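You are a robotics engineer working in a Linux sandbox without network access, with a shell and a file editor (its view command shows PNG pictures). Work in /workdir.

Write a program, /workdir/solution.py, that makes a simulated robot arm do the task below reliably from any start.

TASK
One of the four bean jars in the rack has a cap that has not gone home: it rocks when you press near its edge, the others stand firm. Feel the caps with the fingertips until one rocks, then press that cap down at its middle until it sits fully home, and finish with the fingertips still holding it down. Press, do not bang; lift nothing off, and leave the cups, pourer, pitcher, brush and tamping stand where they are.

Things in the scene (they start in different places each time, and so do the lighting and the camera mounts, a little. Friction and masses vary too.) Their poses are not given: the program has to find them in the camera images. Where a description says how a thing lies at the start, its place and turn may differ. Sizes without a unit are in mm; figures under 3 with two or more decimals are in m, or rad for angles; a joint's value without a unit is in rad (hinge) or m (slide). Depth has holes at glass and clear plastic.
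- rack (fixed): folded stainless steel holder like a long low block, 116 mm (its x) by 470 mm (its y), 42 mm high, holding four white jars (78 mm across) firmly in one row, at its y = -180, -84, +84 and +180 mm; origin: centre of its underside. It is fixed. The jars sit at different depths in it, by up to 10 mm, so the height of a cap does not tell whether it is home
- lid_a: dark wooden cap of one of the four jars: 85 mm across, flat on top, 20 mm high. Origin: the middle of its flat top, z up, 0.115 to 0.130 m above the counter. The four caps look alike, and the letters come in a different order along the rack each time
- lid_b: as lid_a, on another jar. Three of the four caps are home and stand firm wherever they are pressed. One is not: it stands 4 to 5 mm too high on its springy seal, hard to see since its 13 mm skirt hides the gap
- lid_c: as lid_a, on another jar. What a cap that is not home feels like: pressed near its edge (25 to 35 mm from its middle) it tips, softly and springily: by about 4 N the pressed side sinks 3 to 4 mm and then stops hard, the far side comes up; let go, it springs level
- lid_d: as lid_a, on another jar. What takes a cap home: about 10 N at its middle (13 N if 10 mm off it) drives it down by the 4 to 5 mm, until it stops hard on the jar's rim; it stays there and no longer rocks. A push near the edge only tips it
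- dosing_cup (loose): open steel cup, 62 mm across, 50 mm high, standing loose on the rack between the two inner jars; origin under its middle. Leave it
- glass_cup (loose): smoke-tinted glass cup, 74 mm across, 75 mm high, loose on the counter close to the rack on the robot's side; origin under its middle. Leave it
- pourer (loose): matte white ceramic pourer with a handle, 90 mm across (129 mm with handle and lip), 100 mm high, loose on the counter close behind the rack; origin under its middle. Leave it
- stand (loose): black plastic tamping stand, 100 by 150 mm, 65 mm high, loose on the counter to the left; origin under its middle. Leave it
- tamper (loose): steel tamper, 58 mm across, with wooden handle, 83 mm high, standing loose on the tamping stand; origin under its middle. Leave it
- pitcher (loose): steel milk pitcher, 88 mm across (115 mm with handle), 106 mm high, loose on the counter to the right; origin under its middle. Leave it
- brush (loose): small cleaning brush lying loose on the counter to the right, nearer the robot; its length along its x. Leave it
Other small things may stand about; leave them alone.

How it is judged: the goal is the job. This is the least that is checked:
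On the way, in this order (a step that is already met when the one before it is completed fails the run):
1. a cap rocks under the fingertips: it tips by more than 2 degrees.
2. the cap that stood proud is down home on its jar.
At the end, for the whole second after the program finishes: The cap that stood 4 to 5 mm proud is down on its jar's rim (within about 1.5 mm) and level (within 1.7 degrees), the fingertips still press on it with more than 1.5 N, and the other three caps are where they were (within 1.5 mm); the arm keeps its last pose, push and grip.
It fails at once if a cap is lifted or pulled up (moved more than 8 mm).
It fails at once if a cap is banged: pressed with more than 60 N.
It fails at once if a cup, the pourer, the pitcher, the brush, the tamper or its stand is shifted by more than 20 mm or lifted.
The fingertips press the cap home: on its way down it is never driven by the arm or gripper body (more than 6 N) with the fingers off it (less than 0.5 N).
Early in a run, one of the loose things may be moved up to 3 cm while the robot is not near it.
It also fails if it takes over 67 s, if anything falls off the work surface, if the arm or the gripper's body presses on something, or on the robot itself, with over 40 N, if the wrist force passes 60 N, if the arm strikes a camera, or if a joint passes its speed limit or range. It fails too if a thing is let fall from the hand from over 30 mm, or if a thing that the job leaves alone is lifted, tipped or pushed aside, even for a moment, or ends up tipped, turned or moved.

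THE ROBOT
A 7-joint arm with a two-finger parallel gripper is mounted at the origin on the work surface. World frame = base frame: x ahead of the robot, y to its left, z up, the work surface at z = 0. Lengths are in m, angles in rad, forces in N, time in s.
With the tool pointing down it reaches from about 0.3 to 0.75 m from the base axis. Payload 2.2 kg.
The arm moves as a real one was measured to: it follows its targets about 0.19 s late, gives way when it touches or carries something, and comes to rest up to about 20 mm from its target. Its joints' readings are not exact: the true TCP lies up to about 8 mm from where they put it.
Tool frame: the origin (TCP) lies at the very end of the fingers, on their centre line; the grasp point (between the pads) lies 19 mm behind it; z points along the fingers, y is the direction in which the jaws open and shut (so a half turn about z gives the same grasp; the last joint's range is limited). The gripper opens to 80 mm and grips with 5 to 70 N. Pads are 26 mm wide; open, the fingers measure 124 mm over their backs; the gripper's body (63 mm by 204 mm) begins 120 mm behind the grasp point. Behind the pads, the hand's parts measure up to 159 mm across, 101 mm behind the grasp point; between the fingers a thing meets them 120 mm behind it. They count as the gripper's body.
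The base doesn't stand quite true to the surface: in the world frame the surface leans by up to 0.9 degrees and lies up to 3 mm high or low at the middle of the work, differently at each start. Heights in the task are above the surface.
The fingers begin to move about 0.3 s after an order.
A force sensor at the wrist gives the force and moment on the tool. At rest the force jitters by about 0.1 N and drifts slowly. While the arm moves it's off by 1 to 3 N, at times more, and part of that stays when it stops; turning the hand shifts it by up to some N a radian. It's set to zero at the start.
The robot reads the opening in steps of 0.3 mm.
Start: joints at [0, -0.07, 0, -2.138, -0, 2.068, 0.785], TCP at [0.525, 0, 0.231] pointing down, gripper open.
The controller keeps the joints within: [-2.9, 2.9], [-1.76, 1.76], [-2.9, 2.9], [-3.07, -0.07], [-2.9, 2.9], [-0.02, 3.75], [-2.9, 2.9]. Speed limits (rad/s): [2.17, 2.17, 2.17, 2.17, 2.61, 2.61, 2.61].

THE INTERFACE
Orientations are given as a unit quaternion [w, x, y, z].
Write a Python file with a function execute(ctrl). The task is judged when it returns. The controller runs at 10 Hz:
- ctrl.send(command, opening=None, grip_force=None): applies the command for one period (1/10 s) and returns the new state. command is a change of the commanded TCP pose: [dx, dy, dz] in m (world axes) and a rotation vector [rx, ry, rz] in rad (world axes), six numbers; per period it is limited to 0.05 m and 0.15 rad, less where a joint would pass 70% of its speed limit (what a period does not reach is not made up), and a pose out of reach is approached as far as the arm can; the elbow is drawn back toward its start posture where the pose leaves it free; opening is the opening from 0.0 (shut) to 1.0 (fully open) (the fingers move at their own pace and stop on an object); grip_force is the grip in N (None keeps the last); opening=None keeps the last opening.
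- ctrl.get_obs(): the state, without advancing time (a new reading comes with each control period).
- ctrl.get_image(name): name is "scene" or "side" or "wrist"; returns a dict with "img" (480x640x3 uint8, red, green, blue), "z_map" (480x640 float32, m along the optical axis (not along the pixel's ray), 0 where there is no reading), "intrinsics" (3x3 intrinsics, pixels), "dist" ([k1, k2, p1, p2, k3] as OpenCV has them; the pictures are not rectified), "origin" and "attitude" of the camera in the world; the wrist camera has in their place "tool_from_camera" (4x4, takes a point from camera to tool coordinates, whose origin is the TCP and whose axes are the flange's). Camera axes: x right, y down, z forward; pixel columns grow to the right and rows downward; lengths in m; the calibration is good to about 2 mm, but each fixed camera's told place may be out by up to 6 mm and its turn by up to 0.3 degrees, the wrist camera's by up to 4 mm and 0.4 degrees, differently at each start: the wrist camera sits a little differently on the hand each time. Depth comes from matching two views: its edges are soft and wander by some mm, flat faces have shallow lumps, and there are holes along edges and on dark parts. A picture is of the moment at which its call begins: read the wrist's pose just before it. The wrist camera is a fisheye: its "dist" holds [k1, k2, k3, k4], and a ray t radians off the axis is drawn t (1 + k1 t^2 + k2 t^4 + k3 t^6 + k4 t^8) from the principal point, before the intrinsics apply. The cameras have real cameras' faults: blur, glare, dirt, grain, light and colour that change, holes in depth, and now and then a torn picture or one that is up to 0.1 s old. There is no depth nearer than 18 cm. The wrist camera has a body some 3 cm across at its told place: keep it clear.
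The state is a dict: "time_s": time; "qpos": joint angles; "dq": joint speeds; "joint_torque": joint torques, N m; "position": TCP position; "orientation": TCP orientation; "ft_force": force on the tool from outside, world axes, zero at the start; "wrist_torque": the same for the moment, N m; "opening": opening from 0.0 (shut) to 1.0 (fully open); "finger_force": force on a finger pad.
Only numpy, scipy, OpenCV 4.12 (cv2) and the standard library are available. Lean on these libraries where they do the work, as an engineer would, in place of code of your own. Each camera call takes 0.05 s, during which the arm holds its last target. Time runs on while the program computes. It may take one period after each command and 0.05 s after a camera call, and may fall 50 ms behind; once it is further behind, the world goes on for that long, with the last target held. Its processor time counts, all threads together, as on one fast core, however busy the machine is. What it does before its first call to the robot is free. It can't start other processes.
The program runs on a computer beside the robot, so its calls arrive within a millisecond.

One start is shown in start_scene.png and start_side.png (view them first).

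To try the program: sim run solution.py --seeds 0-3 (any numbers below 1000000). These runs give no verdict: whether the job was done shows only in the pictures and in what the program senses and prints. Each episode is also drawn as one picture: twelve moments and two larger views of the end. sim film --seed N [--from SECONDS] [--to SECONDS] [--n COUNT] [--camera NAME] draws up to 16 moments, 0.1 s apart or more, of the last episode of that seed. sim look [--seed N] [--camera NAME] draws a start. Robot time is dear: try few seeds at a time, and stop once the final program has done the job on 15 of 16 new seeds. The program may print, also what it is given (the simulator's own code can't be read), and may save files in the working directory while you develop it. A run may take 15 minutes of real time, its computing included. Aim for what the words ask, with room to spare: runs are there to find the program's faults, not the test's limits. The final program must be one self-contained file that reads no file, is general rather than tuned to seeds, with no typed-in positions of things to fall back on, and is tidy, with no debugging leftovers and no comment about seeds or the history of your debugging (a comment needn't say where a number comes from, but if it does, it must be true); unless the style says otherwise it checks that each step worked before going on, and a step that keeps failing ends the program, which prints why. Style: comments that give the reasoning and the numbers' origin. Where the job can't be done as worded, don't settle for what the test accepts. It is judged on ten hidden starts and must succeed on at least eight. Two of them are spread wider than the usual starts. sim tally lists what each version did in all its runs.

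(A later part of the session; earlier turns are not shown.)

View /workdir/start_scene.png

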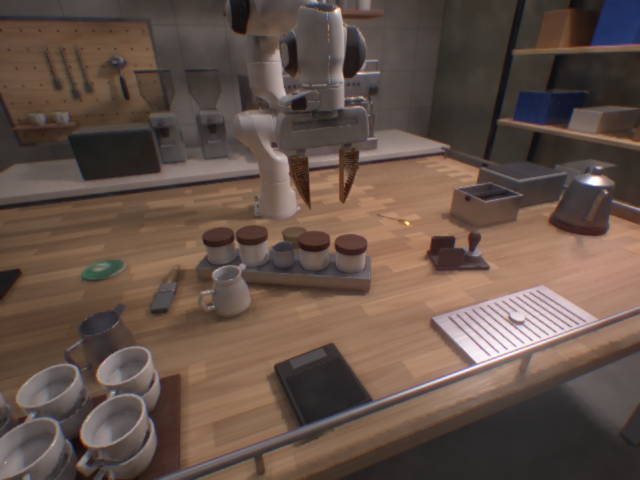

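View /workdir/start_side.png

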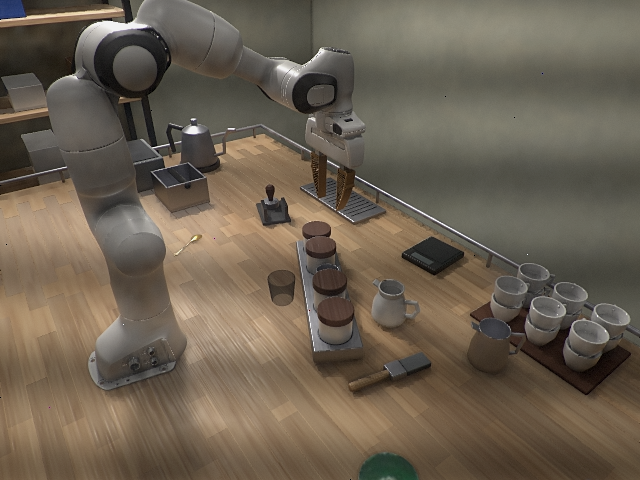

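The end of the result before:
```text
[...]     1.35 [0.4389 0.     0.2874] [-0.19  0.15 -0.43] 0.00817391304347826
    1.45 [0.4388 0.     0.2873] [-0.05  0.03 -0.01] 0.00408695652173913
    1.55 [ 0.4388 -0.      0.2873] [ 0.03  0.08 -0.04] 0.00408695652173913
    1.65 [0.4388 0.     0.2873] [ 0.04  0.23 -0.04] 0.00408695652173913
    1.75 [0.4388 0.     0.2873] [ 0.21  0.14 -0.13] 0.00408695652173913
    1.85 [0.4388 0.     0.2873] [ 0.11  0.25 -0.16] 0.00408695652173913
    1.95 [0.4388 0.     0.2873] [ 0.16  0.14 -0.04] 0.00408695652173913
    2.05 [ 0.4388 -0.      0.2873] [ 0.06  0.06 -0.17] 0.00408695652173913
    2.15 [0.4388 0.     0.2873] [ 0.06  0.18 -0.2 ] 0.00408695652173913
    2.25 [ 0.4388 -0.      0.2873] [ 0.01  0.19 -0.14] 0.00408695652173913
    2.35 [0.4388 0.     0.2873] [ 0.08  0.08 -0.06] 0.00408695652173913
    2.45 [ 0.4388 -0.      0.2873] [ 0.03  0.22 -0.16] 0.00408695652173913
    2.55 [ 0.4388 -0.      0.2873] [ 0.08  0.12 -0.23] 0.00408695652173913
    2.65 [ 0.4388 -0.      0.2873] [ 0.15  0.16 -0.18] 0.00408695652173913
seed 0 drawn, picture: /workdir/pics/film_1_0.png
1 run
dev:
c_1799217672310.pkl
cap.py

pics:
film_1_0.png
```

```bash
cd /workdir; cat > dev/v.py <<'E'
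import pickle,glob,cv2,numpy as np
D=pickle.load(open(sorted(glob.glob('dev/c_*.pkl'))[-1],'rb'))
rows=[]
for n in ('scene','side','wrist','wrist2'):
    z=D[n]['z_map']; lo,hi=(0.15,0.55) if 'wr' in n else (0.6,1.5)
    c=cv2.applyColorMap(np.clip((z-lo)/(hi-lo)*255,0,255).astype('u1'),cv2.COLORMAP_JET); c[z==0]=0
    rows.append(np.hstack([D[n]['img'][...,::-1],c]))
cv2.imwrite('dev/a.png',np.vstack(rows[:2]));cv2.imwrite('dev/b.png',np.vstack(rows[2:]))
E
python3 dev/v.py
```

View /workdir/dev/a.png

View /workdir/dev/b.png

View /workdir/pics/film_1_0.png

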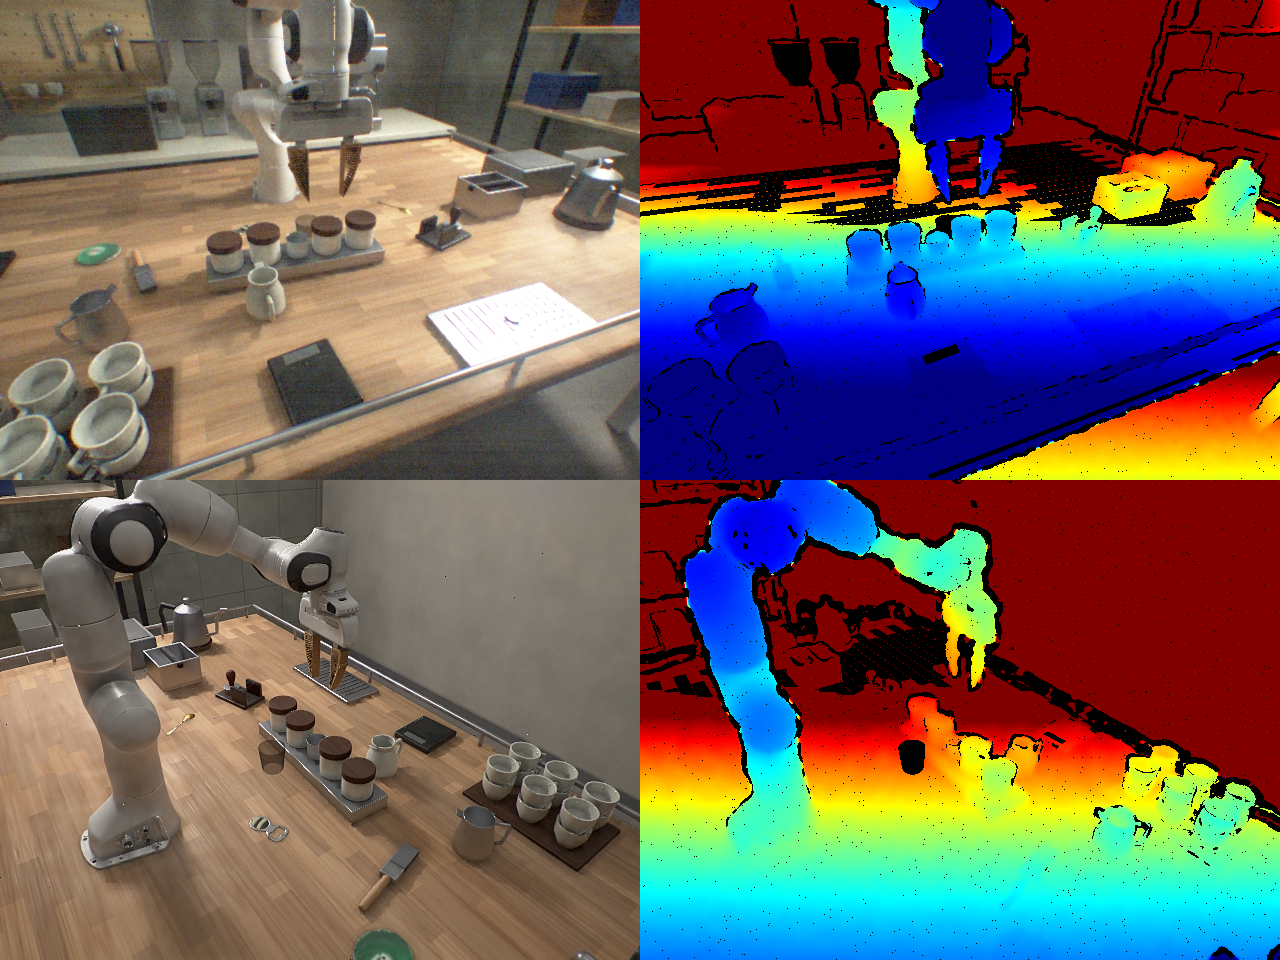

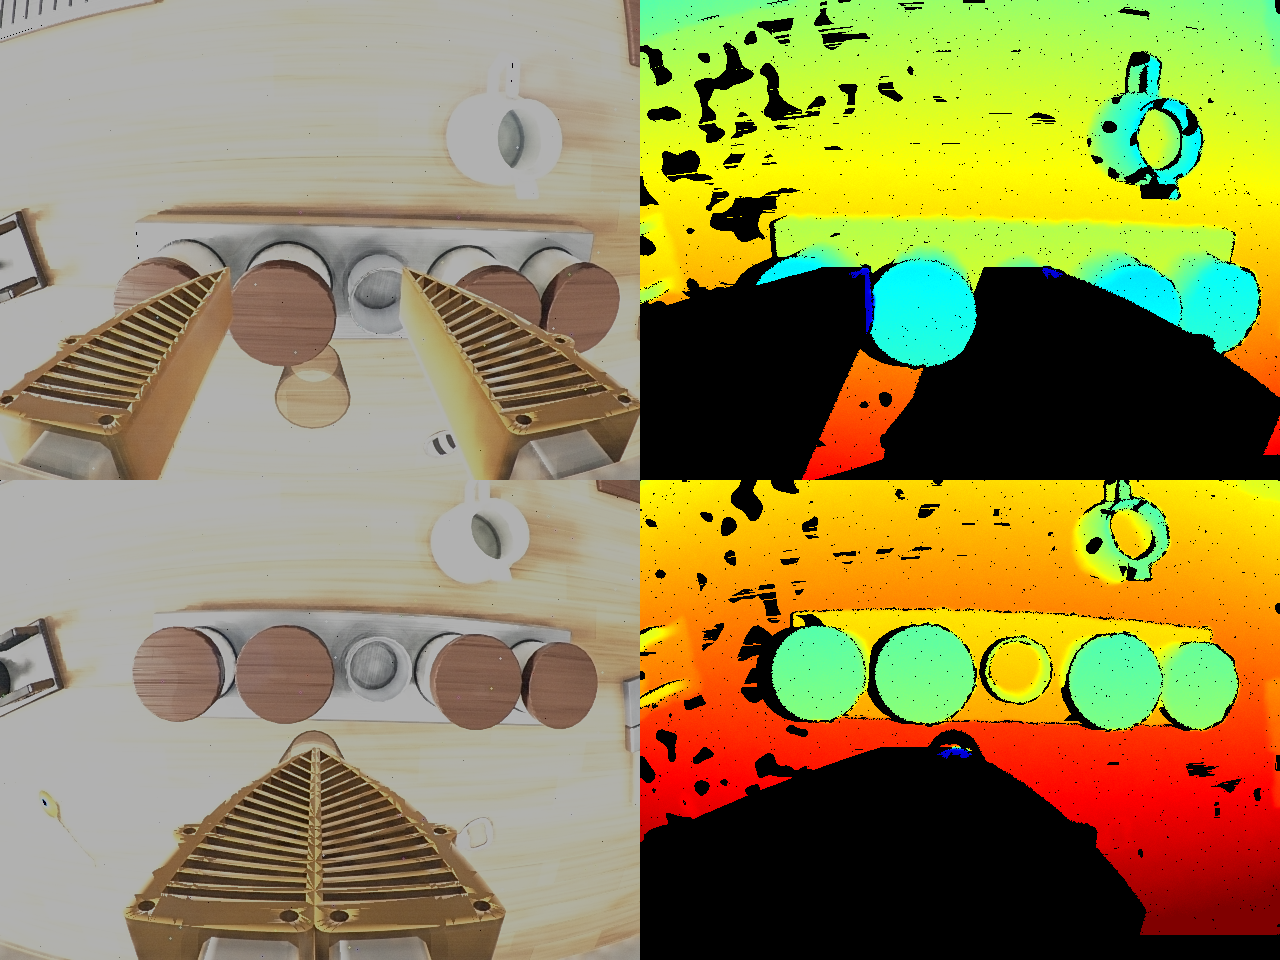

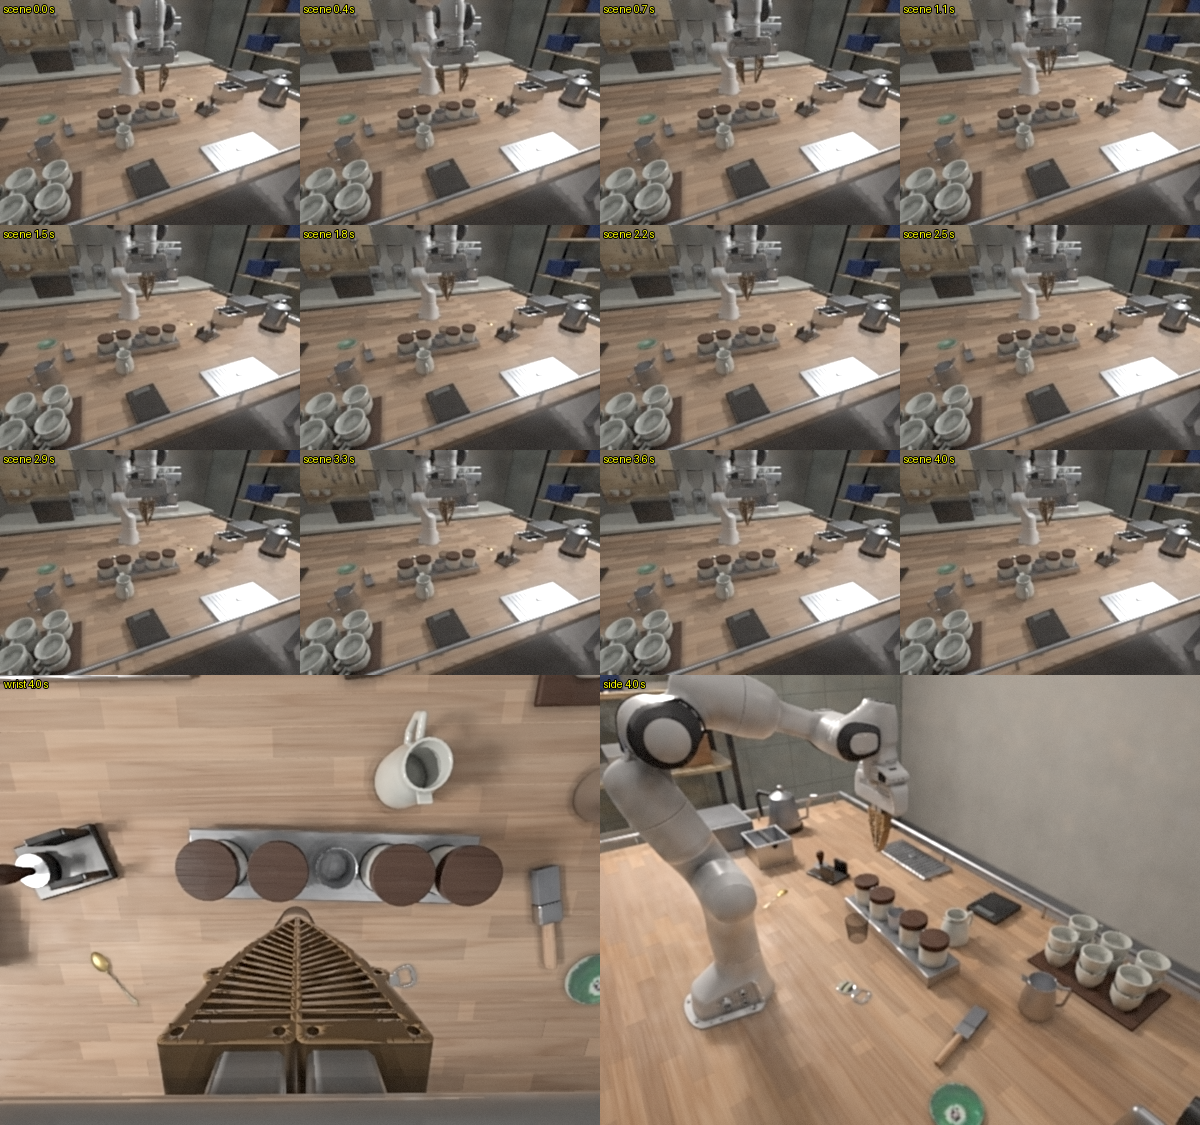

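```bash
cd /workdir; cat > dev/pc.py <<'E'
import pickle,glob,cv2,numpy as np
from scipy.spatial.transform import Rotation as R
def rot(q): return R.from_quat(np.roll(q,-1)).as_matrix()
def cloud(im,o=None):
    v,u=np.mgrid[:480,:640]; px=np.stack([u,v],-1).reshape(-1,1,2).astype(float)
    if o is None:
        n=cv2.undistortPoints(px,im['intrinsics'],im['dist']); Rm=rot(im['attitude']); t=im['origin']
    else:
        n=cv2.fisheye.undistortPoints(px,im['intrinsics'],im['dist']); T=im['tool_from_camera']; Rt=rot(o['orientation']); Rm=Rt@T[:3,:3]; t=Rt@T[:3,3]+o['position']
    z=im['z_map'].ravel(); P=np.c_[n[:,0],np.ones(len(z))]*z[:,None]
    return (P@Rm.T+t)[z>0], im['img'].reshape(-1,3)[z>0]
if __name__=='__main__':
  D=pickle.load(open(sorted(glob.glob('dev/c_*.pkl'))[-1],'rb'))
  out=[]
  for n,o in (('scene',None),('side',None),('wrist',D['o']),('wrist2',D['o2'])):
    P,C=cloud(D[n],o); m=(P[:,2]<0.2); P=P[m];C=C[m]; i=np.argsort(P[:,2]);P=P[i];C=C[i]
    im=np.zeros((300,700,3),'u1')
    c=cv2.applyColorMap(np.clip((P[:,2]-0.09)/0.05*255,0,255).astype('u1'),cv2.COLORMAP_JET)[:,0]
    r=((0.65-P[:,0])*1000).astype(int); k=((0.35-P[:,1])*1000).astype(int); m=(r>=0)&(r<300)&(k>=0)&(k<700)
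    im[r[m],k[m]]=c[m]; out.append(im)
  cv2.imwrite('dev/a.png',np.vstack([np.hstack(out[:2]),np.hstack(out[2:])]))
  cv2.imwrite('dev/b.png',cv2.resize(D['wrist2']['img'][230:330,250:390,::-1],None,fx=7,fy=7,interpolation=cv2.INTER_CUBIC))
  T=np.linalg.inv(D['wrist2']['tool_from_camera'])
  for x in (0,.005,.01,.013):
    p=(T@[x,0,0,1])[:3]; print(x,cv2.fisheye.projectPoints(p.reshape(1,1,3),np.zeros(3),np.zeros(3),D['wrist2']['intrinsics'],D['wrist2']['dist'])[0])
E
python3 dev/pc.py
```

View /workdir/dev/a.png

View /workdir/dev/b.png

```text
0 [[[314.91352709 284.26408941]]]
0.005 [[[314.88789282 274.08241598]]]
0.01 [[[314.86381438 263.73920369]]]
0.013 [[[314.85015948 257.45964039]]]
```

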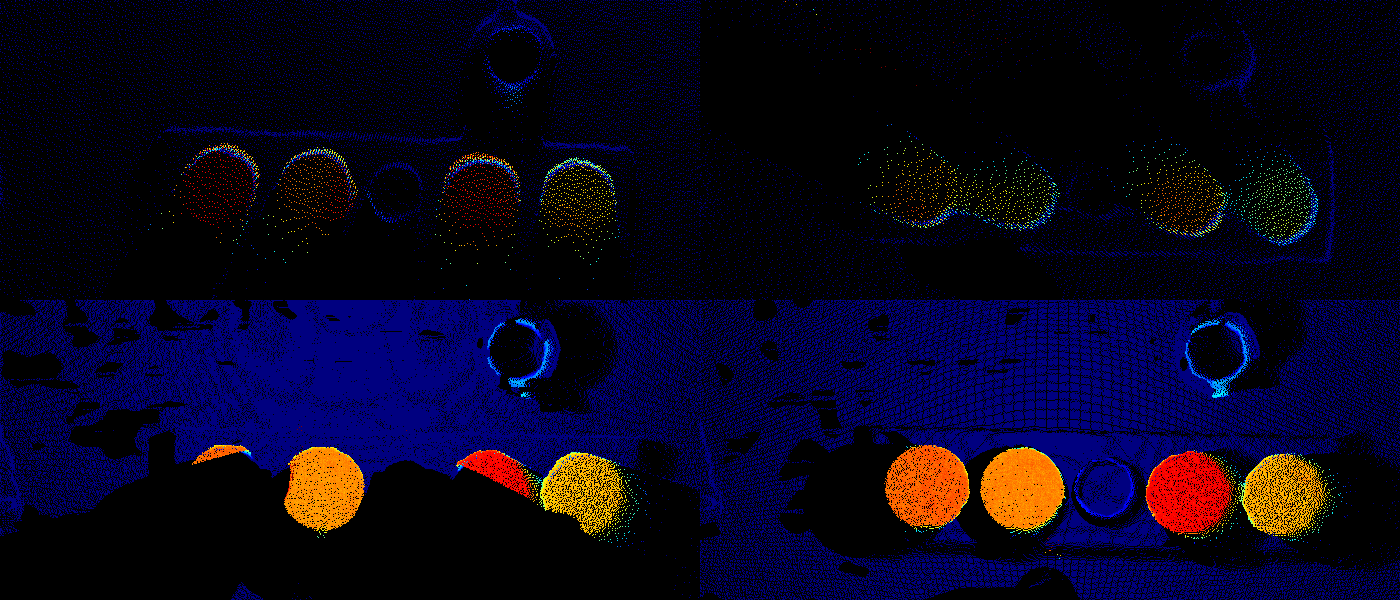

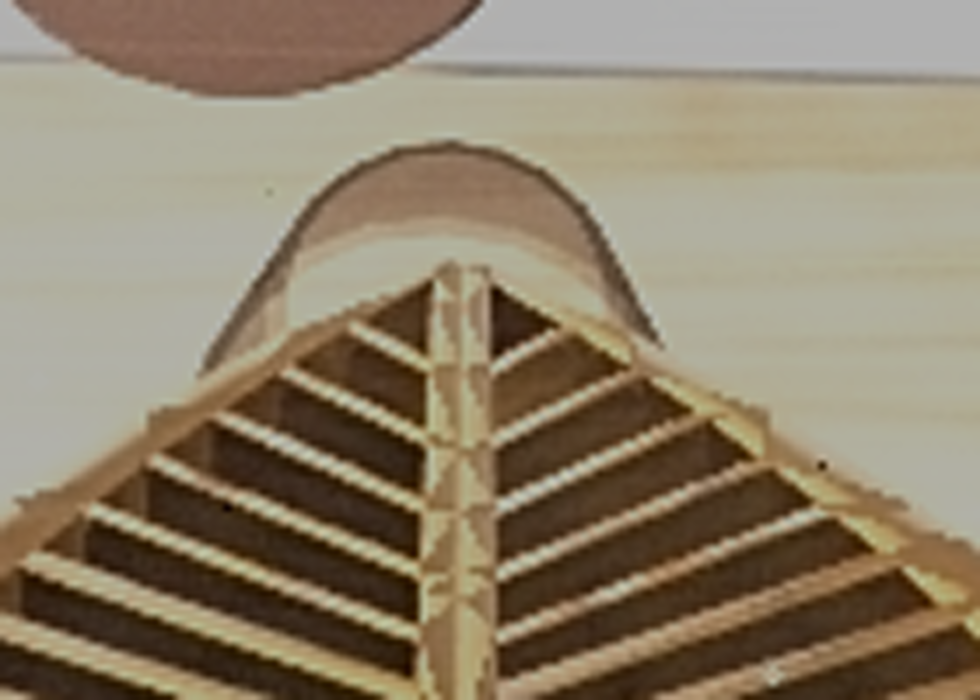

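```bash
cd /workdir; cat > dev/base.py <<'E'
import cv2
import numpy as np
from scipy.spatial.transform import Rotation

CAP_RADIUS = 0.0425
CAP_HEIGHT = 0.1225
JAR_ROW = np.array([-0.180, -0.084, 0.084, 0.180])
DOWN = Rotation.from_rotvec([np.pi, 0, 0])

class Failure(Exception):
    pass

def rotation(quat):
    return Rotation.from_quat(np.roll(quat, -1))

class View:
    def __init__(self, ctrl, name):
        state = ctrl.get_obs()
        self.shot = ctrl.get_image(name)
        self.fisheye = name == "wrist"
        if self.fisheye:
            tool, mount = rotation(state["orientation"]).as_matrix(), self.shot["tool_from_camera"]
            self.axes = tool @ mount[:3, :3]
            self.origin = state["position"] + tool @ mount[:3, 3]
        else:
            self.axes = rotation(self.shot["attitude"]).as_matrix()
            self.origin = np.asarray(self.shot["origin"])

    def heights(self, xs, ys, level):
        x, y = np.meshgrid(xs, ys, indexing="ij")
        local = (np.stack([x, y, np.full_like(x, level)], -1) - self.origin) @ self.axes
        project = cv2.fisheye.projectPoints if self.fisheye else cv2.projectPoints
        pixels = project(local.reshape(-1, 1, 3), np.zeros(3), np.zeros(3),
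                         self.shot["intrinsics"], self.shot["dist"])[0]
        pixels = pixels.reshape(*x.shape, 2).astype(np.float32)
        self.pixels=pixels
        depth = cv2.remap(self.shot["z_map"], pixels, None, cv2.INTER_NEAREST)
        seen = (depth > 0) & (local[..., 2] > 0.05)
        return np.where(seen, self.origin[2] + (level - self.origin[2]) * depth / local[..., 2], np.nan)

def disc_score(heights, level, tolerance, cell):
    evidence = (np.abs(heights - level) < tolerance).astype(np.float32) - (heights < level - tolerance)
    n = int(np.ceil((CAP_RADIUS + 0.010) / cell))
    r = np.hypot(*np.mgrid[-n:n + 1, -n:n + 1]) * cell
    inside = r < CAP_RADIUS
    ring = ~inside & (r < CAP_RADIUS + 0.010)
    return cv2.filter2D(evidence, -1, (inside.astype(np.float32) - ring) / (inside.sum()+ring.sum()), borderType=cv2.BORDER_CONSTANT)

def find_row(ctrl):
    cell = 0.004
    xs, ys = np.arange(0.2, 0.85, cell), np.arange(-0.5, 0.5, cell)
    views = [View(ctrl, name) for name in ("scene", "side", "wrist")]
    score = sum(disc_score(v.heights(xs, ys, CAP_HEIGHT), CAP_HEIGHT, 0.02, cell) for v in views) / len(views)
    best = (-np.inf, None)
    for yaw in np.radians(np.arange(-90, 90, 1.5)):
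        offsets = np.outer(JAR_ROW, [-np.sin(yaw), np.cos(yaw)])
        total = sum(cv2.warpAffine(score, np.array([[1, 0, -dy / cell], [0, 1, -dx / cell]]), score.shape[::-1])
                    for dx, dy in offsets) / len(offsets)
        i, j = np.unravel_index(total.argmax(), total.shape)
        if total[i, j] > best[0]:
            best = (total[i, j], offsets + [xs[i], ys[j]])
    return best

def measure_cap(ctrl, guess):
    cell = 0.001
    span = np.arange(-0.08, 0.0801, cell)
    xs, ys = guess[0] + span, guess[1] + span
    view = View(ctrl, "wrist")
    core = view.heights(xs[60:101], ys[60:101], CAP_HEIGHT)
    level = np.nanmedian(core)
    h=view.heights(xs, ys, level)
    score = disc_score(h, level, 0.005, cell)[50:111,50:111]
    i, j = np.unravel_index(score.argmax(), score.shape)
    view.h=h
    return np.array([xs[i+50], ys[j+50], level]), score[i,j], view

class Arm:
    def __init__(self, ctrl):
        self.ctrl = ctrl
        self.state = ctrl.get_obs()
        self.target = self.position.copy()
        self.log=[]; self.tag=0
    @property
    def position(self):
        return np.asarray(self.state["position"])
    def step(self, move=(0, 0, 0), turn=(0,0,0)):
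        self.target = self.target + move
        self.state = s= self.ctrl.send([*move, *turn], opening=0.0, grip_force=40)
        self.log.append([self.tag,s['time_s'],*self.target,*s['position'],*s['ft_force'],*s['wrist_torque'],*(DOWN*rotation(s['orientation']).inv()).as_rotvec()])
    def wait(self,n):
        for _ in range(n): self.step()
    def glide(self, move, turn=np.zeros(3), speed=0.15):
        n = max(2,int(np.ceil(np.linalg.norm(move) / speed * 10))+1)
        for share in np.diff(0.5 - 0.5 * np.cos(np.linspace(0, np.pi, n + 1))):
            self.step(share * np.asarray(move), share*turn)
    def go(self, goal, tol=0.002):
        for k in range(5):
            err=goal-self.position
            if np.linalg.norm(err)<tol: break
            self.glide(err,(DOWN*rotation(self.state['orientation']).inv()).as_rotvec())
            self.wait(4)
E
cat dev/base.py > dev/exp1.py; cat >> dev/exp1.py <<'E'
import pickle,time
def execute(ctrl):
    arm=Arm(ctrl)
    s,row=find_row(ctrl); print(s,row, ctrl.get_obs()['time_s'])
    V=[]
    for k,(g,side) in enumerate(zip(row,(-1,1,-1,1))):
        arm.tag=10*k
        arm.go(np.array([g[0]-0.055,g[1],0.175]),0.015)
        c,s,v=measure_cap(ctrl,g); print(c,s); V.append(v.__dict__)
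        arm.tag+=1
        arm.go(c+[0,side*0.03,0.015])
        arm.tag+=1
        f0=arm.state['ft_force'][2]
        for i in range(60):
            arm.step([0,0,-0.001])
            if arm.state['ft_force'][2]-f0>7: break
        arm.tag+=1
        arm.wait(5)
        arm.tag+=1
        for i in range(22): arm.step([0,0,0.001])
        arm.tag+=1
        arm.glide([0,0,0.03])
    pickle.dump((np.array(arm.log),V),open('/workdir/dev/e_%d.pkl'%(time.time()*1000),'wb'))
E
sim run dev/exp1.py --seeds 1
cat > dev/p.py <<'E'
import pickle,glob,cv2,numpy as np
L,V=pickle.load(open(sorted(glob.glob('dev/e_*.pkl'))[-1],'rb'))
for r in L:
    if r[0]%10 in(1,2,3,4) and r[0]<20: print('%d %.1f'%tuple(r[:2]),'T %.1f %.1f %.1f  P %.1f %.1f %.2f'%tuple(r[2:8]*1000),' F %.1f %.1f %.2f'%tuple(r[8:11]),'R %.0f %.0f'%tuple(r[14:16]*1000))
im=np.full((800,1400,3),255,'u1')
for k in range(4):
    S=L[(L[:,0]>=10*k+2)&(L[:,0]<=10*k+4)]
    if not len(S): continue
    ox,oy=(k%2)*700,(k//2)*400; z0=S[:,7].min()
    for i in range(21): cv2.line(im,(ox+20+i*30,oy),(ox+20+i*30,oy+390),(220,220,220))
    for f in range(-2,13): cv2.line(im,(ox,oy+320-f*25),(ox+680,oy+320-f*25),(220,220,220) if f else (0,0,0))
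    p=np.c_[ox+20+(S[:,7]-z0)*30000,oy+320-(S[:,10]-S[0,10])*25].astype(int)
    for a,b,t in zip(p,p[1:],S[1:,0]): c=[(0,0,255),(0,160,0),(255,0,0)][int(t%10-2)]; cv2.line(im,tuple(a),tuple(b),c); cv2.circle(im,tuple(b),2,c,-1)
    cv2.putText(im,'%.4f'%z0,(ox+400,oy+30),0,.7,(0,0,0))
cv2.imwrite('dev/a.png',im)
cv2.imwrite('dev/b.png',np.vstack([np.hstack([cv2.resize(cv2.remap(v['shot']['img'][...,::-1].copy(),v['pixels'],None,1),None,fx=2,fy=2) for v in V]),np.hstack([cv2.resize(cv2.applyColorMap(np.nan_to_num(np.clip((v['h']-.11)/.03*255,0,255)).astype('u1'),2),None,fx=2,fy=2) for v in V])]))
E
python3 dev/p.py
```

View /workdir/dev/a.png

View /workdir/dev/b.png

```text
seed 1: ran (47.5 s, 0.15 s of it while the program computed)
  peaks (forces smoothed over 0.04 s; joint_speed as a share of its limit): {'wrist_N': 8.36, 'joint_speed': 0.23}
  printed:
    0.45137885 [[ 0.62871185 -0.13193832]
     [ 0.62619886 -0.03597122]
     [ 0.62180114  0.13197122]
     [ 0.61928815  0.22793832]] 0.3
    [ 0.62571185 -0.12693832  0.12306797] 0.83189404
    [ 0.62419886 -0.02997122  0.12256375] 0.7947035
    [0.62280114 0.13897122 0.12286147] 0.8128958
    [0.62228815 0.23493832 0.11743096] 0.77973515
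seed 1 drawn, picture: /workdir/pics/film_2_1.png
1 run
1 2.0 T 577.6 -133.6 172.6  P 567.7 -132.2 174.25  F -0.0 0.2 0.12 R 12 -12
1 2.1 T 588.3 -138.1 166.0  P 568.2 -132.5 174.19  F -0.4 0.9 -0.01 R 12 -11
1 2.2 T 602.9 -144.3 157.1  P 571.6 -134.3 173.03  F 0.5 0.9 -0.03 R 13 -9
1 2.4 T 617.5 -150.5 148.1  P 579.8 -138.3 169.15  F -0.6 1.0 1.24 R 13 -5
1 2.5 T 628.1 -155.1 141.5  P 591.7 -144.0 161.98  F -0.4 -1.0 0.79 R 11 -2
1 2.5 T 632.1 -156.7 139.1  P 604.4 -150.2 152.62  F 0.2 0.5 -0.98 R 9 -1
1 2.6 T 632.1 -156.7 139.1  P 614.6 -155.3 143.47  F 1.1 0.1 0.48 R 8 -2
1 2.8 T 632.1 -156.7 139.1  P 620.7 -158.3 137.26  F 0.4 -0.5 0.38 R 8 -4
1 2.9 T 632.1 -156.7 139.1  P 623.9 -159.1 135.11  F 0.6 -0.0 -0.40 R 7 -4
1 3.0 T 632.1 -156.7 139.1  P 625.6 -158.8 135.82  F -0.8 -0.0 0.17 R 7 -1
1 3.0 T 632.1 -155.8 140.2  P 626.8 -158.4 136.93  F -0.1 -0.3 -0.14 R 7 1
1 3.1 T 632.2 -154.9 141.4  P 627.6 -158.2 137.56  F 0.2 0.3 0.22 R 6 3
1 3.2 T 632.2 -154.9 141.4  P 628.2 -157.8 138.02  F 0.3 0.5 -0.30 R 5 4
1 3.4 T 632.2 -154.9 141.4  P 628.6 -157.6 138.38  F -0.3 -0.1 -0.02 R 4 5
1 3.5 T 632.2 -154.9 141.4  P 628.8 -157.6 138.51  F -0.1 0.3 0.18 R 3 6
1 3.5 T 632.2 -154.9 141.4  P 628.9 -157.5 138.50  F 0.0 0.4 -0.14 R 2 6
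1 3.6 T 630.6 -154.6 141.1  P 628.9 -157.3 138.48  F 0.0 0.3 -0.28 R 1 6
1 3.8 T 629.1 -154.4 140.9  P 628.9 -157.2 138.46  F 0.3 0.3 -0.12 R 1 6
1 3.9 T 629.1 -154.4 140.9  P 628.9 -157.2 138.44  F 0.1 0.4 -0.25 R 0 7
1 4.0 T 629.1 -154.4 140.9  P 628.9 -157.3 138.42  F -0.1 0.2 -0.31 R -0 7
1 4.0 T 629.1 -154.4 140.9  P 628.9 -157.2 138.41  F -0.0 0.4 -0.12 R -1 7
1 4.2 T 629.1 -154.4 140.9  P 628.9 -157.1 138.39  F 0.1 0.3 -0.08 R -2 7
1 4.2 T 627.5 -154.3 140.8  P 628.9 -157.0 138.38  F -0.0 0.1 -0.19 R -2 7
1 4.3 T 625.9 -154.2 140.6  P 629.0 -156.9 138.37  F -0.1 0.4 0.01 R -3 7
1 4.5 T 625.9 -154.2 140.6  P 629.0 -156.8 138.36  F -0.1 0.3 -0.14 R -3 7
1 4.5 T 625.9 -154.2 140.6  P 629.0 -156.7 138.35  F 0.1 0.3 -0.13 R -3 7
1 4.7 T 625.9 -154.2 140.6  P 629.0 -156.6 138.34  F 0.0 0.1 -0.09 R -4 7
1 4.8 T 625.9 -154.2 140.6  P 629.0 -156.5 138.33  F -0.0 0.4 -0.12 R -4 7
1 4.8 T 624.2 -154.4 140.5  P 629.0 -156.5 138.32  F 0.0 0.3 -0.14 R -4 7
1 5.0 T 622.6 -154.6 140.3  P 629.0 -156.5 138.32  F -0.1 0.2 -0.10 R -5 8
1 5.0 T 622.6 -154.6 140.3  P 629.0 -156.5 138.32  F -0.2 0.2 -0.10 R -5 8
1 5.2 T 622.6 -154.6 140.3  P 629.0 -156.5 138.32  F -0.1 0.2 0.05 R -5 8
1 5.2 T 622.6 -154.6 140.3  P 629.1 -156.4 138.31  F -0.2 0.3 -0.19 R -5 8
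1 5.3 T 622.6 -154.6 140.3  P 629.1 -156.3 138.30  F -0.1 0.2 -0.05 R -5 8
2 5.5 T 622.6 -154.6 139.3  P 629.1 -156.3 138.30  F -0.1 0.2 -0.10 R -6 8
2 5.5 T 622.6 -154.6 138.3  P 629.0 -156.2 138.23  F 0.1 0.2 0.14 R -6 8
2 5.7 T 622.6 -154.6 137.3  P 628.7 -156.1 137.88  F 0.1 0.2 -0.26 R -7 7
2 5.8 T 622.6 -154.6 136.3  P 628.1 -155.9 137.29  F -0.0 0.7 -0.10 R -7 6
2 5.8 T 622.6 -154.6 135.3  P 627.5 -155.7 136.62  F -0.1 0.1 0.00 R -8 4
2 6.0 T 622.6 -154.6 134.3  P 626.9 -155.5 135.95  F -0.4 0.2 -0.14 R -8 3
2 6.0 T 622.6 -154.6 133.3  P 626.2 -155.2 135.31  F 0.1 -0.2 0.35 R -9 2
2 6.2 T 622.6 -154.6 132.3  P 625.6 -155.0 134.68  F 0.1 0.3 -0.07 R -10 0
2 6.2 T 622.6 -154.6 131.3  P 625.0 -154.8 134.05  F -0.1 0.5 0.36 R -10 -1
2 6.3 T 622.6 -154.6 130.3  P 624.5 -154.7 133.34  F -0.4 0.1 -0.22 R -11 -2
2 6.5 T 622.6 -154.6 129.3  P 624.1 -154.5 132.50  F 0.1 0.1 -0.24 R -11 -4
2 6.5 T 622.6 -154.6 128.3  P 623.7 -154.4 131.58  F 0.0 0.5 0.21 R -12 -5
2 6.7 T 622.6 -154.6 127.3  P 623.3 -154.3 130.62  F 0.1 -0.1 0.06 R -12 -6
2 6.8 T 622.6 -154.6 126.3  P 622.9 -154.2 129.67  F 0.3 0.1 0.22 R -13 -8
2 6.8 T 622.6 -154.6 125.3  P 622.5 -154.0 128.74  F 0.1 0.4 -0.23 R -13 -9
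2 7.0 T 622.6 -154.6 124.3  P 622.2 -153.9 127.84  F -0.2 0.3 0.08 R -14 -11
2 7.0 T 622.6 -154.6 123.3  P 621.8 -153.8 126.94  F 0.6 0.1 -0.16 R -14 -12
2 7.2 T 622.6 -154.6 122.3  P 621.5 -153.7 126.04  F 0.0 0.6 0.21 R -15 -14
2 7.2 T 622.6 -154.6 121.3  P 621.1 -153.6 125.13  F 0.0 -0.1 -0.09 R -15 -15
2 7.3 T 622.6 -154.6 120.3  P 620.7 -153.5 124.23  F -0.5 -0.2 0.17 R -16 -16
2 7.5 T 622.6 -154.6 119.3  P 620.6 -153.4 123.31  F 0.1 0.0 0.47 R -16 -17
2 7.5 T 622.6 -154.6 118.3  P 620.6 -153.4 122.74  F -0.8 0.1 1.89 R -16 -17
2 7.7 T 622.6 -154.6 117.3  P 620.6 -153.4 122.74  F -0.6 0.1 1.98 R -16 -17
2 7.8 T 622.6 -154.6 116.3  P 620.6 -153.4 122.69  F -0.7 -0.0 2.41 R -16 -17
2 7.8 T 622.6 -154.6 115.3  P 620.7 -153.4 122.60  F -1.0 0.4 2.99 R -17 -17
2 8.0 T 622.6 -154.6 114.3  P 620.7 -153.4 122.53  F -0.9 0.2 3.63 R -17 -17
2 8.1 T 622.6 -154.6 113.3  P 620.7 -153.4 122.45  F -1.2 0.4 4.16 R -17 -16
2 8.2 T 622.6 -154.6 112.3  P 620.7 -153.4 122.38  F -1.3 0.2 4.90 R -17 -16
2 8.2 T 622.6 -154.6 111.3  P 620.7 -153.4 122.31  F -1.6 0.3 5.47 R -17 -16
2 8.3 T 622.6 -154.6 110.3  P 620.7 -153.4 122.25  F -1.8 0.4 6.07 R -17 -16
2 8.4 T 622.6 -154.6 109.3  P 620.7 -153.4 122.18  F -1.8 0.5 6.62 R -17 -16
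2 8.6 T 622.6 -154.6 108.3  P 620.7 -153.4 122.12  F -2.2 0.6 7.43 R -17 -16
3 8.7 T 622.6 -154.6 108.3  P 620.7 -153.5 122.06  F -2.3 0.5 7.86 R -17 -15
3 8.8 T 622.6 -154.6 108.3  P 620.7 -153.4 122.05  F -2.3 0.5 8.00 R -17 -15
3 8.8 T 622.6 -154.6 108.3  P 620.7 -153.4 122.05  F -2.3 0.5 7.96 R -17 -15
3 8.9 T 622.6 -154.6 108.3  P 620.7 -153.4 122.06  F -2.4 0.5 7.96 R -17 -15
3 9.1 T 622.6 -154.6 108.3  P 620.7 -153.4 122.06  F -2.4 0.5 7.95 R -17 -15
4 9.2 T 622.6 -154.6 109.3  P 620.7 -153.4 122.05  F -2.3 0.5 7.99 R -17 -15
4 9.2 T 622.6 -154.6 110.3  P 620.7 -153.4 122.05  F -2.3 0.5 7.93 R -17 -15
4 9.3 T 622.6 -154.6 111.3  P 620.7 -153.4 122.05  F -2.4 0.4 7.95 R -18 -15
4 9.4 T 622.6 -154.6 112.3  P 620.7 -153.4 122.05  F -2.4 0.5 8.04 R -18 -15
4 9.6 T 622.6 -154.6 113.3  P 620.7 -153.4 122.05  F -2.3 0.5 7.96 R -18 -15
4 9.7 T 622.6 -154.6 114.3  P 620.7 -153.4 122.09  F -2.3 0.4 7.63 R -18 -15
4 9.8 T 622.6 -154.6 115.3  P 620.7 -153.4 122.13  F -2.3 0.4 7.35 R -18 -15
4 9.8 T 622.6 -154.6 116.3  P 620.8 -153.4 122.18  F -2.5 0.4 6.85 R -18 -15
4 9.9 T 622.6 -154.6 117.3  P 620.8 -153.4 122.23  F -2.5 0.5 6.30 R -18 -15
4 10.1 T 622.6 -154.6 118.3  P 620.8 -153.4 122.28  F -2.3 0.5 5.97 R -18 -15
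4 10.2 T 622.6 -154.6 119.3  P 620.8 -153.4 122.33  F -2.3 0.4 5.56 R -18 -15
4 10.2 T 622.6 -154.6 120.3  P 620.8 -153.5 122.39  F -2.2 0.3 5.00 R -18 -15
4 10.3 T 622.6 -154.6 121.3  P 620.9 -153.4 122.44  F -2.2 0.3 4.57 R -18 -15
4 10.4 T 622.6 -154.6 122.3  P 620.9 -153.5 122.49  F -2.0 0.4 4.18 R -18 -15
4 10.6 T 622.6 -154.6 123.3  P 620.9 -153.5 122.55  F -1.9 0.3 3.56 R -18 -14
4 10.7 T 622.6 -154.6 124.3  P 620.9 -153.4 122.61  F -1.8 0.3 3.13 R -18 -14
4 10.8 T 622.6 -154.6 125.3  P 620.9 -153.4 122.68  F -1.6 0.3 2.61 R -18 -14
4 10.8 T 622.6 -154.6 126.3  P 621.0 -153.4 122.74  F -1.4 0.3 2.25 R -18 -14
4 10.9 T 622.6 -154.6 127.3  P 621.0 -153.4 122.82  F -0.9 0.2 1.72 R -18 -14
4 11.1 T 622.6 -154.6 128.3  P 621.0 -153.4 122.91  F -0.6 0.1 1.12 R -18 -14
4 11.2 T 622.6 -154.6 129.3  P 621.2 -153.4 123.07  F 0.1 0.0 0.04 R -18 -14
4 11.2 T 622.6 -154.6 130.3  P 621.6 -153.2 123.38  F 0.3 0.1 0.28 R -18 -13
11 13.9 T 565.9 -37.3 176.1  P 560.8 -35.7 178.29  F 0.2 0.1 -0.19 R -1 -23
11 14.0 T 574.7 -32.3 170.5  P 561.4 -35.3 178.32  F -0.1 -0.4 0.14 R -1 -21
11 14.1 T 587.4 -25.2 162.3  P 563.8 -33.2 176.82  F -0.4 -0.1 0.87 R -1 -16
11 14.2 T 601.6 -17.2 153.3  P 569.3 -28.7 172.37  F -0.1 -0.6 2.13 R -0 -10
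11 14.3 T 614.3 -10.0 145.1  P 579.0 -21.9 165.36  F -0.3 -0.1 0.65 R 1 -4
11 14.4 T 623.1 -5.1 139.5  P 591.1 -14.2 156.52  F 0.1 0.6 1.22 R 2 0
11 14.5 T 626.3 -3.3 137.5  P 602.9 -7.0 147.27  F -0.3 2.1 -1.96 R 2 2
11 14.6 T 626.3 -3.3 137.5  P 611.7 -1.9 139.57  F 1.3 1.3 -1.12 R 2 2
11 14.7 T 626.3 -3.3 137.5  P 616.6 0.4 135.13  F 1.1 0.4 -0.59 R 2 0
11 14.8 T 626.3 -3.3 137.5  P 619.0 0.5 134.13  F 0.6 -0.1 -0.34 R 1 1
11 14.9 T 626.3 -3.3 137.5  P 620.2 0.4 135.05  F 0.3 -0.1 0.01 R 1 3
11 15.0 T 628.3 -3.5 138.7  P 621.1 0.2 135.83  F 0.3 -0.1 0.37 R 1 5
11 15.1 T 630.2 -3.7 140.0  P 622.0 -0.1 136.67  F -0.3 -0.4 0.02 R 1 7
11 15.2 T 630.2 -3.7 140.0  P 623.8 -0.5 138.20  F -0.2 -0.4 -0.73 R 2 11
11 15.3 T 630.2 -3.7 140.0  P 625.7 -1.0 139.51  F -0.1 0.5 -0.31 R 2 14
11 15.4 T 630.2 -3.7 140.0  P 626.5 -1.2 139.88  F 0.3 0.0 0.10 R 2 15
11 15.5 T 630.2 -3.7 140.0  P 626.7 -1.2 139.69  F 0.2 0.0 -0.10 R 3 15
11 15.6 T 629.0 -3.0 138.9  P 626.7 -1.2 139.41  F -0.1 -0.1 -0.17 R 3 15
11 15.7 T 627.7 -2.4 137.9  P 626.7 -1.1 138.99  F -0.1 -0.3 -0.31 R 4 14
11 15.8 T 627.7 -2.4 137.9  P 626.7 -0.8 138.12  F 0.0 0.1 -0.53 R 4 13
11 15.9 T 627.7 -2.4 137.9  P 626.8 -0.6 137.07  F -0.1 0.1 -0.55 R 4 12
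11 16.0 T 627.7 -2.4 137.9  P 626.9 -0.5 136.42  F -0.0 -0.2 -0.09 R 4 11
11 16.1 T 627.7 -2.4 137.9  P 627.0 -0.6 136.24  F -0.3 -0.1 -0.03 R 5 11
11 16.2 T 626.3 -2.1 138.5  P 627.2 -0.7 136.33  F -0.4 0.1 0.02 R 5 11
11 16.3 T 624.9 -1.8 139.2  P 626.7 -0.8 136.48  F -0.1 0.5 0.08 R 5 9
11 16.4 T 624.9 -1.8 139.2  P 625.6 -1.0 136.81  F -0.1 0.2 0.04 R 6 5
11 16.5 T 624.9 -1.8 139.2  P 625.2 -1.1 137.23  F -0.1 -0.1 -0.04 R 6 2
11 16.6 T 624.9 -1.8 139.2  P 625.1 -1.3 137.46  F -0.0 0.0 -0.03 R 6 2
11 16.7 T 624.9 -1.8 139.2  P 625.1 -1.4 137.48  F -0.1 0.1 -0.02 R 6 1
12 16.8 T 624.9 -1.8 138.2  P 625.1 -1.4 137.47  F -0.1 0.1 0.03 R 7 1
12 16.9 T 624.9 -1.8 137.2  P 625.1 -1.4 137.43  F 0.1 0.0 0.08 R 7 1
12 17.0 T 624.9 -1.8 136.2  P 624.9 -1.5 137.08  F -0.1 0.1 0.37 R 7 1
12 17.1 T 624.9 -1.8 135.2  P 624.7 -1.5 136.35  F -0.1 0.2 0.00 R 8 -0
12 17.2 T 624.9 -1.8 134.2  P 624.4 -1.6 135.39  F -0.0 0.4 -0.28 R 8 -2
12 17.3 T 624.9 -1.8 133.2  P 624.1 -1.6 134.37  F 0.1 -0.0 -0.02 R 8 -4
12 17.4 T 624.9 -1.8 132.2  P 623.8 -1.7 133.40  F 0.1 -0.2 -0.33 R 8 -5
12 17.5 T 624.9 -1.8 131.2  P 623.5 -1.7 132.49  F 0.3 0.2 -0.13 R 8 -7
12 17.6 T 624.9 -1.8 130.2  P 623.2 -1.8 131.62  F -0.0 0.2 0.17 R 9 -8
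12 17.7 T 624.9 -1.8 129.2  P 622.9 -1.8 130.76  F 0.3 0.6 -0.29 R 9 -9
12 17.8 T 624.9 -1.8 128.2  P 622.6 -1.9 129.90  F 0.1 0.3 -0.07 R 9 -11
12 17.9 T 624.9 -1.8 127.2  P 622.4 -1.9 129.02  F 0.4 0.6 0.15 R 9 -12
12 18.0 T 624.9 -1.8 126.2  P 622.1 -1.9 128.14  F -0.0 0.3 0.18 R 9 -14
12 18.1 T 624.9 -1.8 125.2  P 621.8 -2.0 127.25  F 0.4 0.2 0.08 R 9 -15
12 18.2 T 624.9 -1.8 124.2  P 621.5 -2.0 126.36  F 0.4 0.1 0.35 R 10 -17
12 18.3 T 624.9 -1.8 123.2  P 621.2 -2.0 125.48  F 0.4 0.3 0.06 R 10 -18
12 18.4 T 624.9 -1.8 122.2  P 620.9 -2.1 124.59  F 0.5 -0.2 0.15 R 10 -19
12 18.5 T 624.9 -1.8 121.2  P 620.6 -2.1 123.71  F -0.2 0.1 0.39 R 10 -21
12 18.6 T 624.9 -1.8 120.2  P 620.3 -2.1 122.82  F -0.1 0.1 0.05 R 10 -22
12 18.7 T 624.9 -1.8 119.2  P 620.0 -2.2 121.97  F 0.5 -0.2 0.47 R 10 -24
12 18.8 T 624.9 -1.8 118.2  P 620.0 -2.2 121.50  F 0.5 0.0 0.63 R 10 -24
12 18.9 T 624.9 -1.8 117.2  P 620.0 -2.2 121.25  F 0.4 -0.2 1.06 R 10 -24
12 19.0 T 624.9 -1.8 116.2  P 620.1 -2.2 120.93  F 0.1 0.0 1.06 R 11 -24
12 19.1 T 624.9 -1.8 115.2  P 620.1 -2.2 120.50  F 0.0 -0.0 1.38 R 11 -24
12 19.2 T 624.9 -1.8 114.2  P 620.1 -2.2 120.07  F -0.3 -0.2 1.91 R 11 -24
12 19.3 T 624.9 -1.8 113.2  P 620.1 -2.2 119.68  F -0.2 -0.2 2.01 R 11 -24
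12 19.4 T 624.9 -1.8 112.2  P 620.2 -2.2 119.31  F -0.1 -0.3 2.42 R 11 -25
12 19.5 T 624.9 -1.8 111.2  P 620.2 -2.3 118.93  F -0.5 0.0 2.93 R 11 -25
12 19.6 T 624.9 -1.8 110.2  P 620.2 -2.3 118.54  F -0.7 -0.2 3.31 R 11 -25
12 19.7 T 624.9 -1.8 109.2  P 620.2 -2.3 118.15  F -1.1 -0.3 3.67 R 11 -25
12 19.8 T 624.9 -1.8 108.2  P 620.2 -2.4 117.77  F -0.8 -0.4 3.89 R 11 -25
12 19.9 T 624.9 -1.8 107.2  P 620.2 -2.4 117.55  F -1.4 -0.1 4.46 R 11 -25
12 20.0 T 624.9 -1.8 106.2  P 620.2 -2.4 117.51  F -1.5 -0.1 4.76 R 11 -25
12 20.1 T 624.9 -1.8 105.2  P 620.3 -2.4 117.39  F -1.8 -0.1 5.23 R 12 -25
12 20.2 T 624.9 -1.8 104.2  P 620.3 -2.4 117.32  F -1.9 0.1 5.94 R 12 -25
12 20.3 T 624.9 -1.8 103.2  P 620.3 -2.4 117.23  F -2.2 -0.1 6.20 R 12 -25
12 20.4 T 624.9 -1.8 102.2  P 620.3 -2.4 117.15  F -2.4 -0.2 6.73 R 12 -25
12 20.5 T 624.9 -1.8 101.2  P 620.3 -2.4 117.08  F -2.4 -0.0 7.27 R 12 -25
13 20.6 T 624.9 -1.8 101.2  P 620.3 -2.4 117.01  F -2.7 -0.0 7.72 R 12 -25
13 20.7 T 624.9 -1.8 101.2  P 620.3 -2.4 117.00  F -2.5 -0.1 7.90 R 12 -25
13 20.8 T 624.9 -1.8 101.2  P 620.3 -2.4 117.00  F -2.6 -0.2 7.81 R 12 -25
13 20.9 T 624.9 -1.8 101.2  P 620.3 -2.4 117.00  F -2.6 -0.3 7.82 R 12 -25
13 21.0 T 624.9 -1.8 101.2  P 620.3 -2.4 117.00  F -2.6 -0.1 7.90 R 12 -25
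14 21.1 T 624.9 -1.8 102.2  P 620.3 -2.4 117.00  F -2.6 -0.1 7.90 R 12 -25
14 21.2 T 624.9 -1.8 103.2  P 620.3 -2.4 117.00  F -2.6 -0.0 7.85 R 12 -25
14 21.3 T 624.9 -1.8 104.2  P 620.3 -2.4 117.00  F -2.6 -0.1 7.89 R 12 -25
14 21.4 T 624.9 -1.8 105.2  P 620.3 -2.4 117.00  F -2.6 -0.0 7.90 R 12 -25
14 21.5 T 624.9 -1.8 106.2  P 620.3 -2.4 117.00  F -2.7 -0.1 7.99 R 12 -25
14 21.6 T 624.9 -1.8 107.2  P 620.3 -2.4 117.00  F -2.7 -0.1 7.87 R 12 -25
14 21.7 T 624.9 -1.8 108.2  P 620.3 -2.4 117.00  F -2.6 -0.1 7.98 R 12 -25
14 21.8 T 624.9 -1.8 109.2  P 620.3 -2.4 117.00  F -2.6 -0.1 7.99 R 12 -25
14 21.9 T 624.9 -1.8 110.2  P 620.4 -2.4 117.05  F -2.8 -0.1 7.67 R 12 -25
14 22.0 T 624.9 -1.8 111.2  P 620.4 -2.4 117.12  F -2.8 -0.1 7.12 R 13 -25
14 22.1 T 624.9 -1.8 112.2  P 620.4 -2.4 117.19  F -2.7 -0.0 6.71 R 13 -25
14 22.2 T 624.9 -1.8 113.2  P 620.4 -2.4 117.27  F -2.7 -0.1 6.38 R 13 -25
14 22.3 T 624.9 -1.8 114.2  P 620.5 -2.4 117.34  F -2.5 -0.1 5.85 R 13 -25
14 22.4 T 624.9 -1.8 115.2  P 620.5 -2.4 117.42  F -2.7 0.1 5.38 R 13 -25
14 22.5 T 624.9 -1.8 116.2  P 620.6 -2.4 117.50  F -2.7 -0.1 5.03 R 13 -25
14 22.6 T 624.9 -1.8 117.2  P 620.6 -2.4 117.60  F -2.5 0.2 4.71 R 13 -24
14 22.7 T 624.9 -1.8 118.2  P 620.7 -2.3 117.71  F -2.6 -0.1 4.19 R 13 -24
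14 22.8 T 624.9 -1.8 119.2  P 620.8 -2.3 117.83  F -2.4 0.2 3.86 R 13 -24
14 22.9 T 624.9 -1.8 120.2  P 621.0 -2.3 118.06  F -2.1 0.2 3.72 R 13 -23
14 23.0 T 624.9 -1.8 121.2  P 621.3 -2.2 118.47  F -1.9 0.4 3.51 R 13 -23
14 23.1 T 624.9 -1.8 122.2  P 621.8 -2.2 118.97  F -2.1 0.7 2.39 R 13 -22
14 23.2 T 624.9 -1.8 123.2  P 622.3 -2.1 119.44  F -1.2 0.5 2.41 R 13 -20
```

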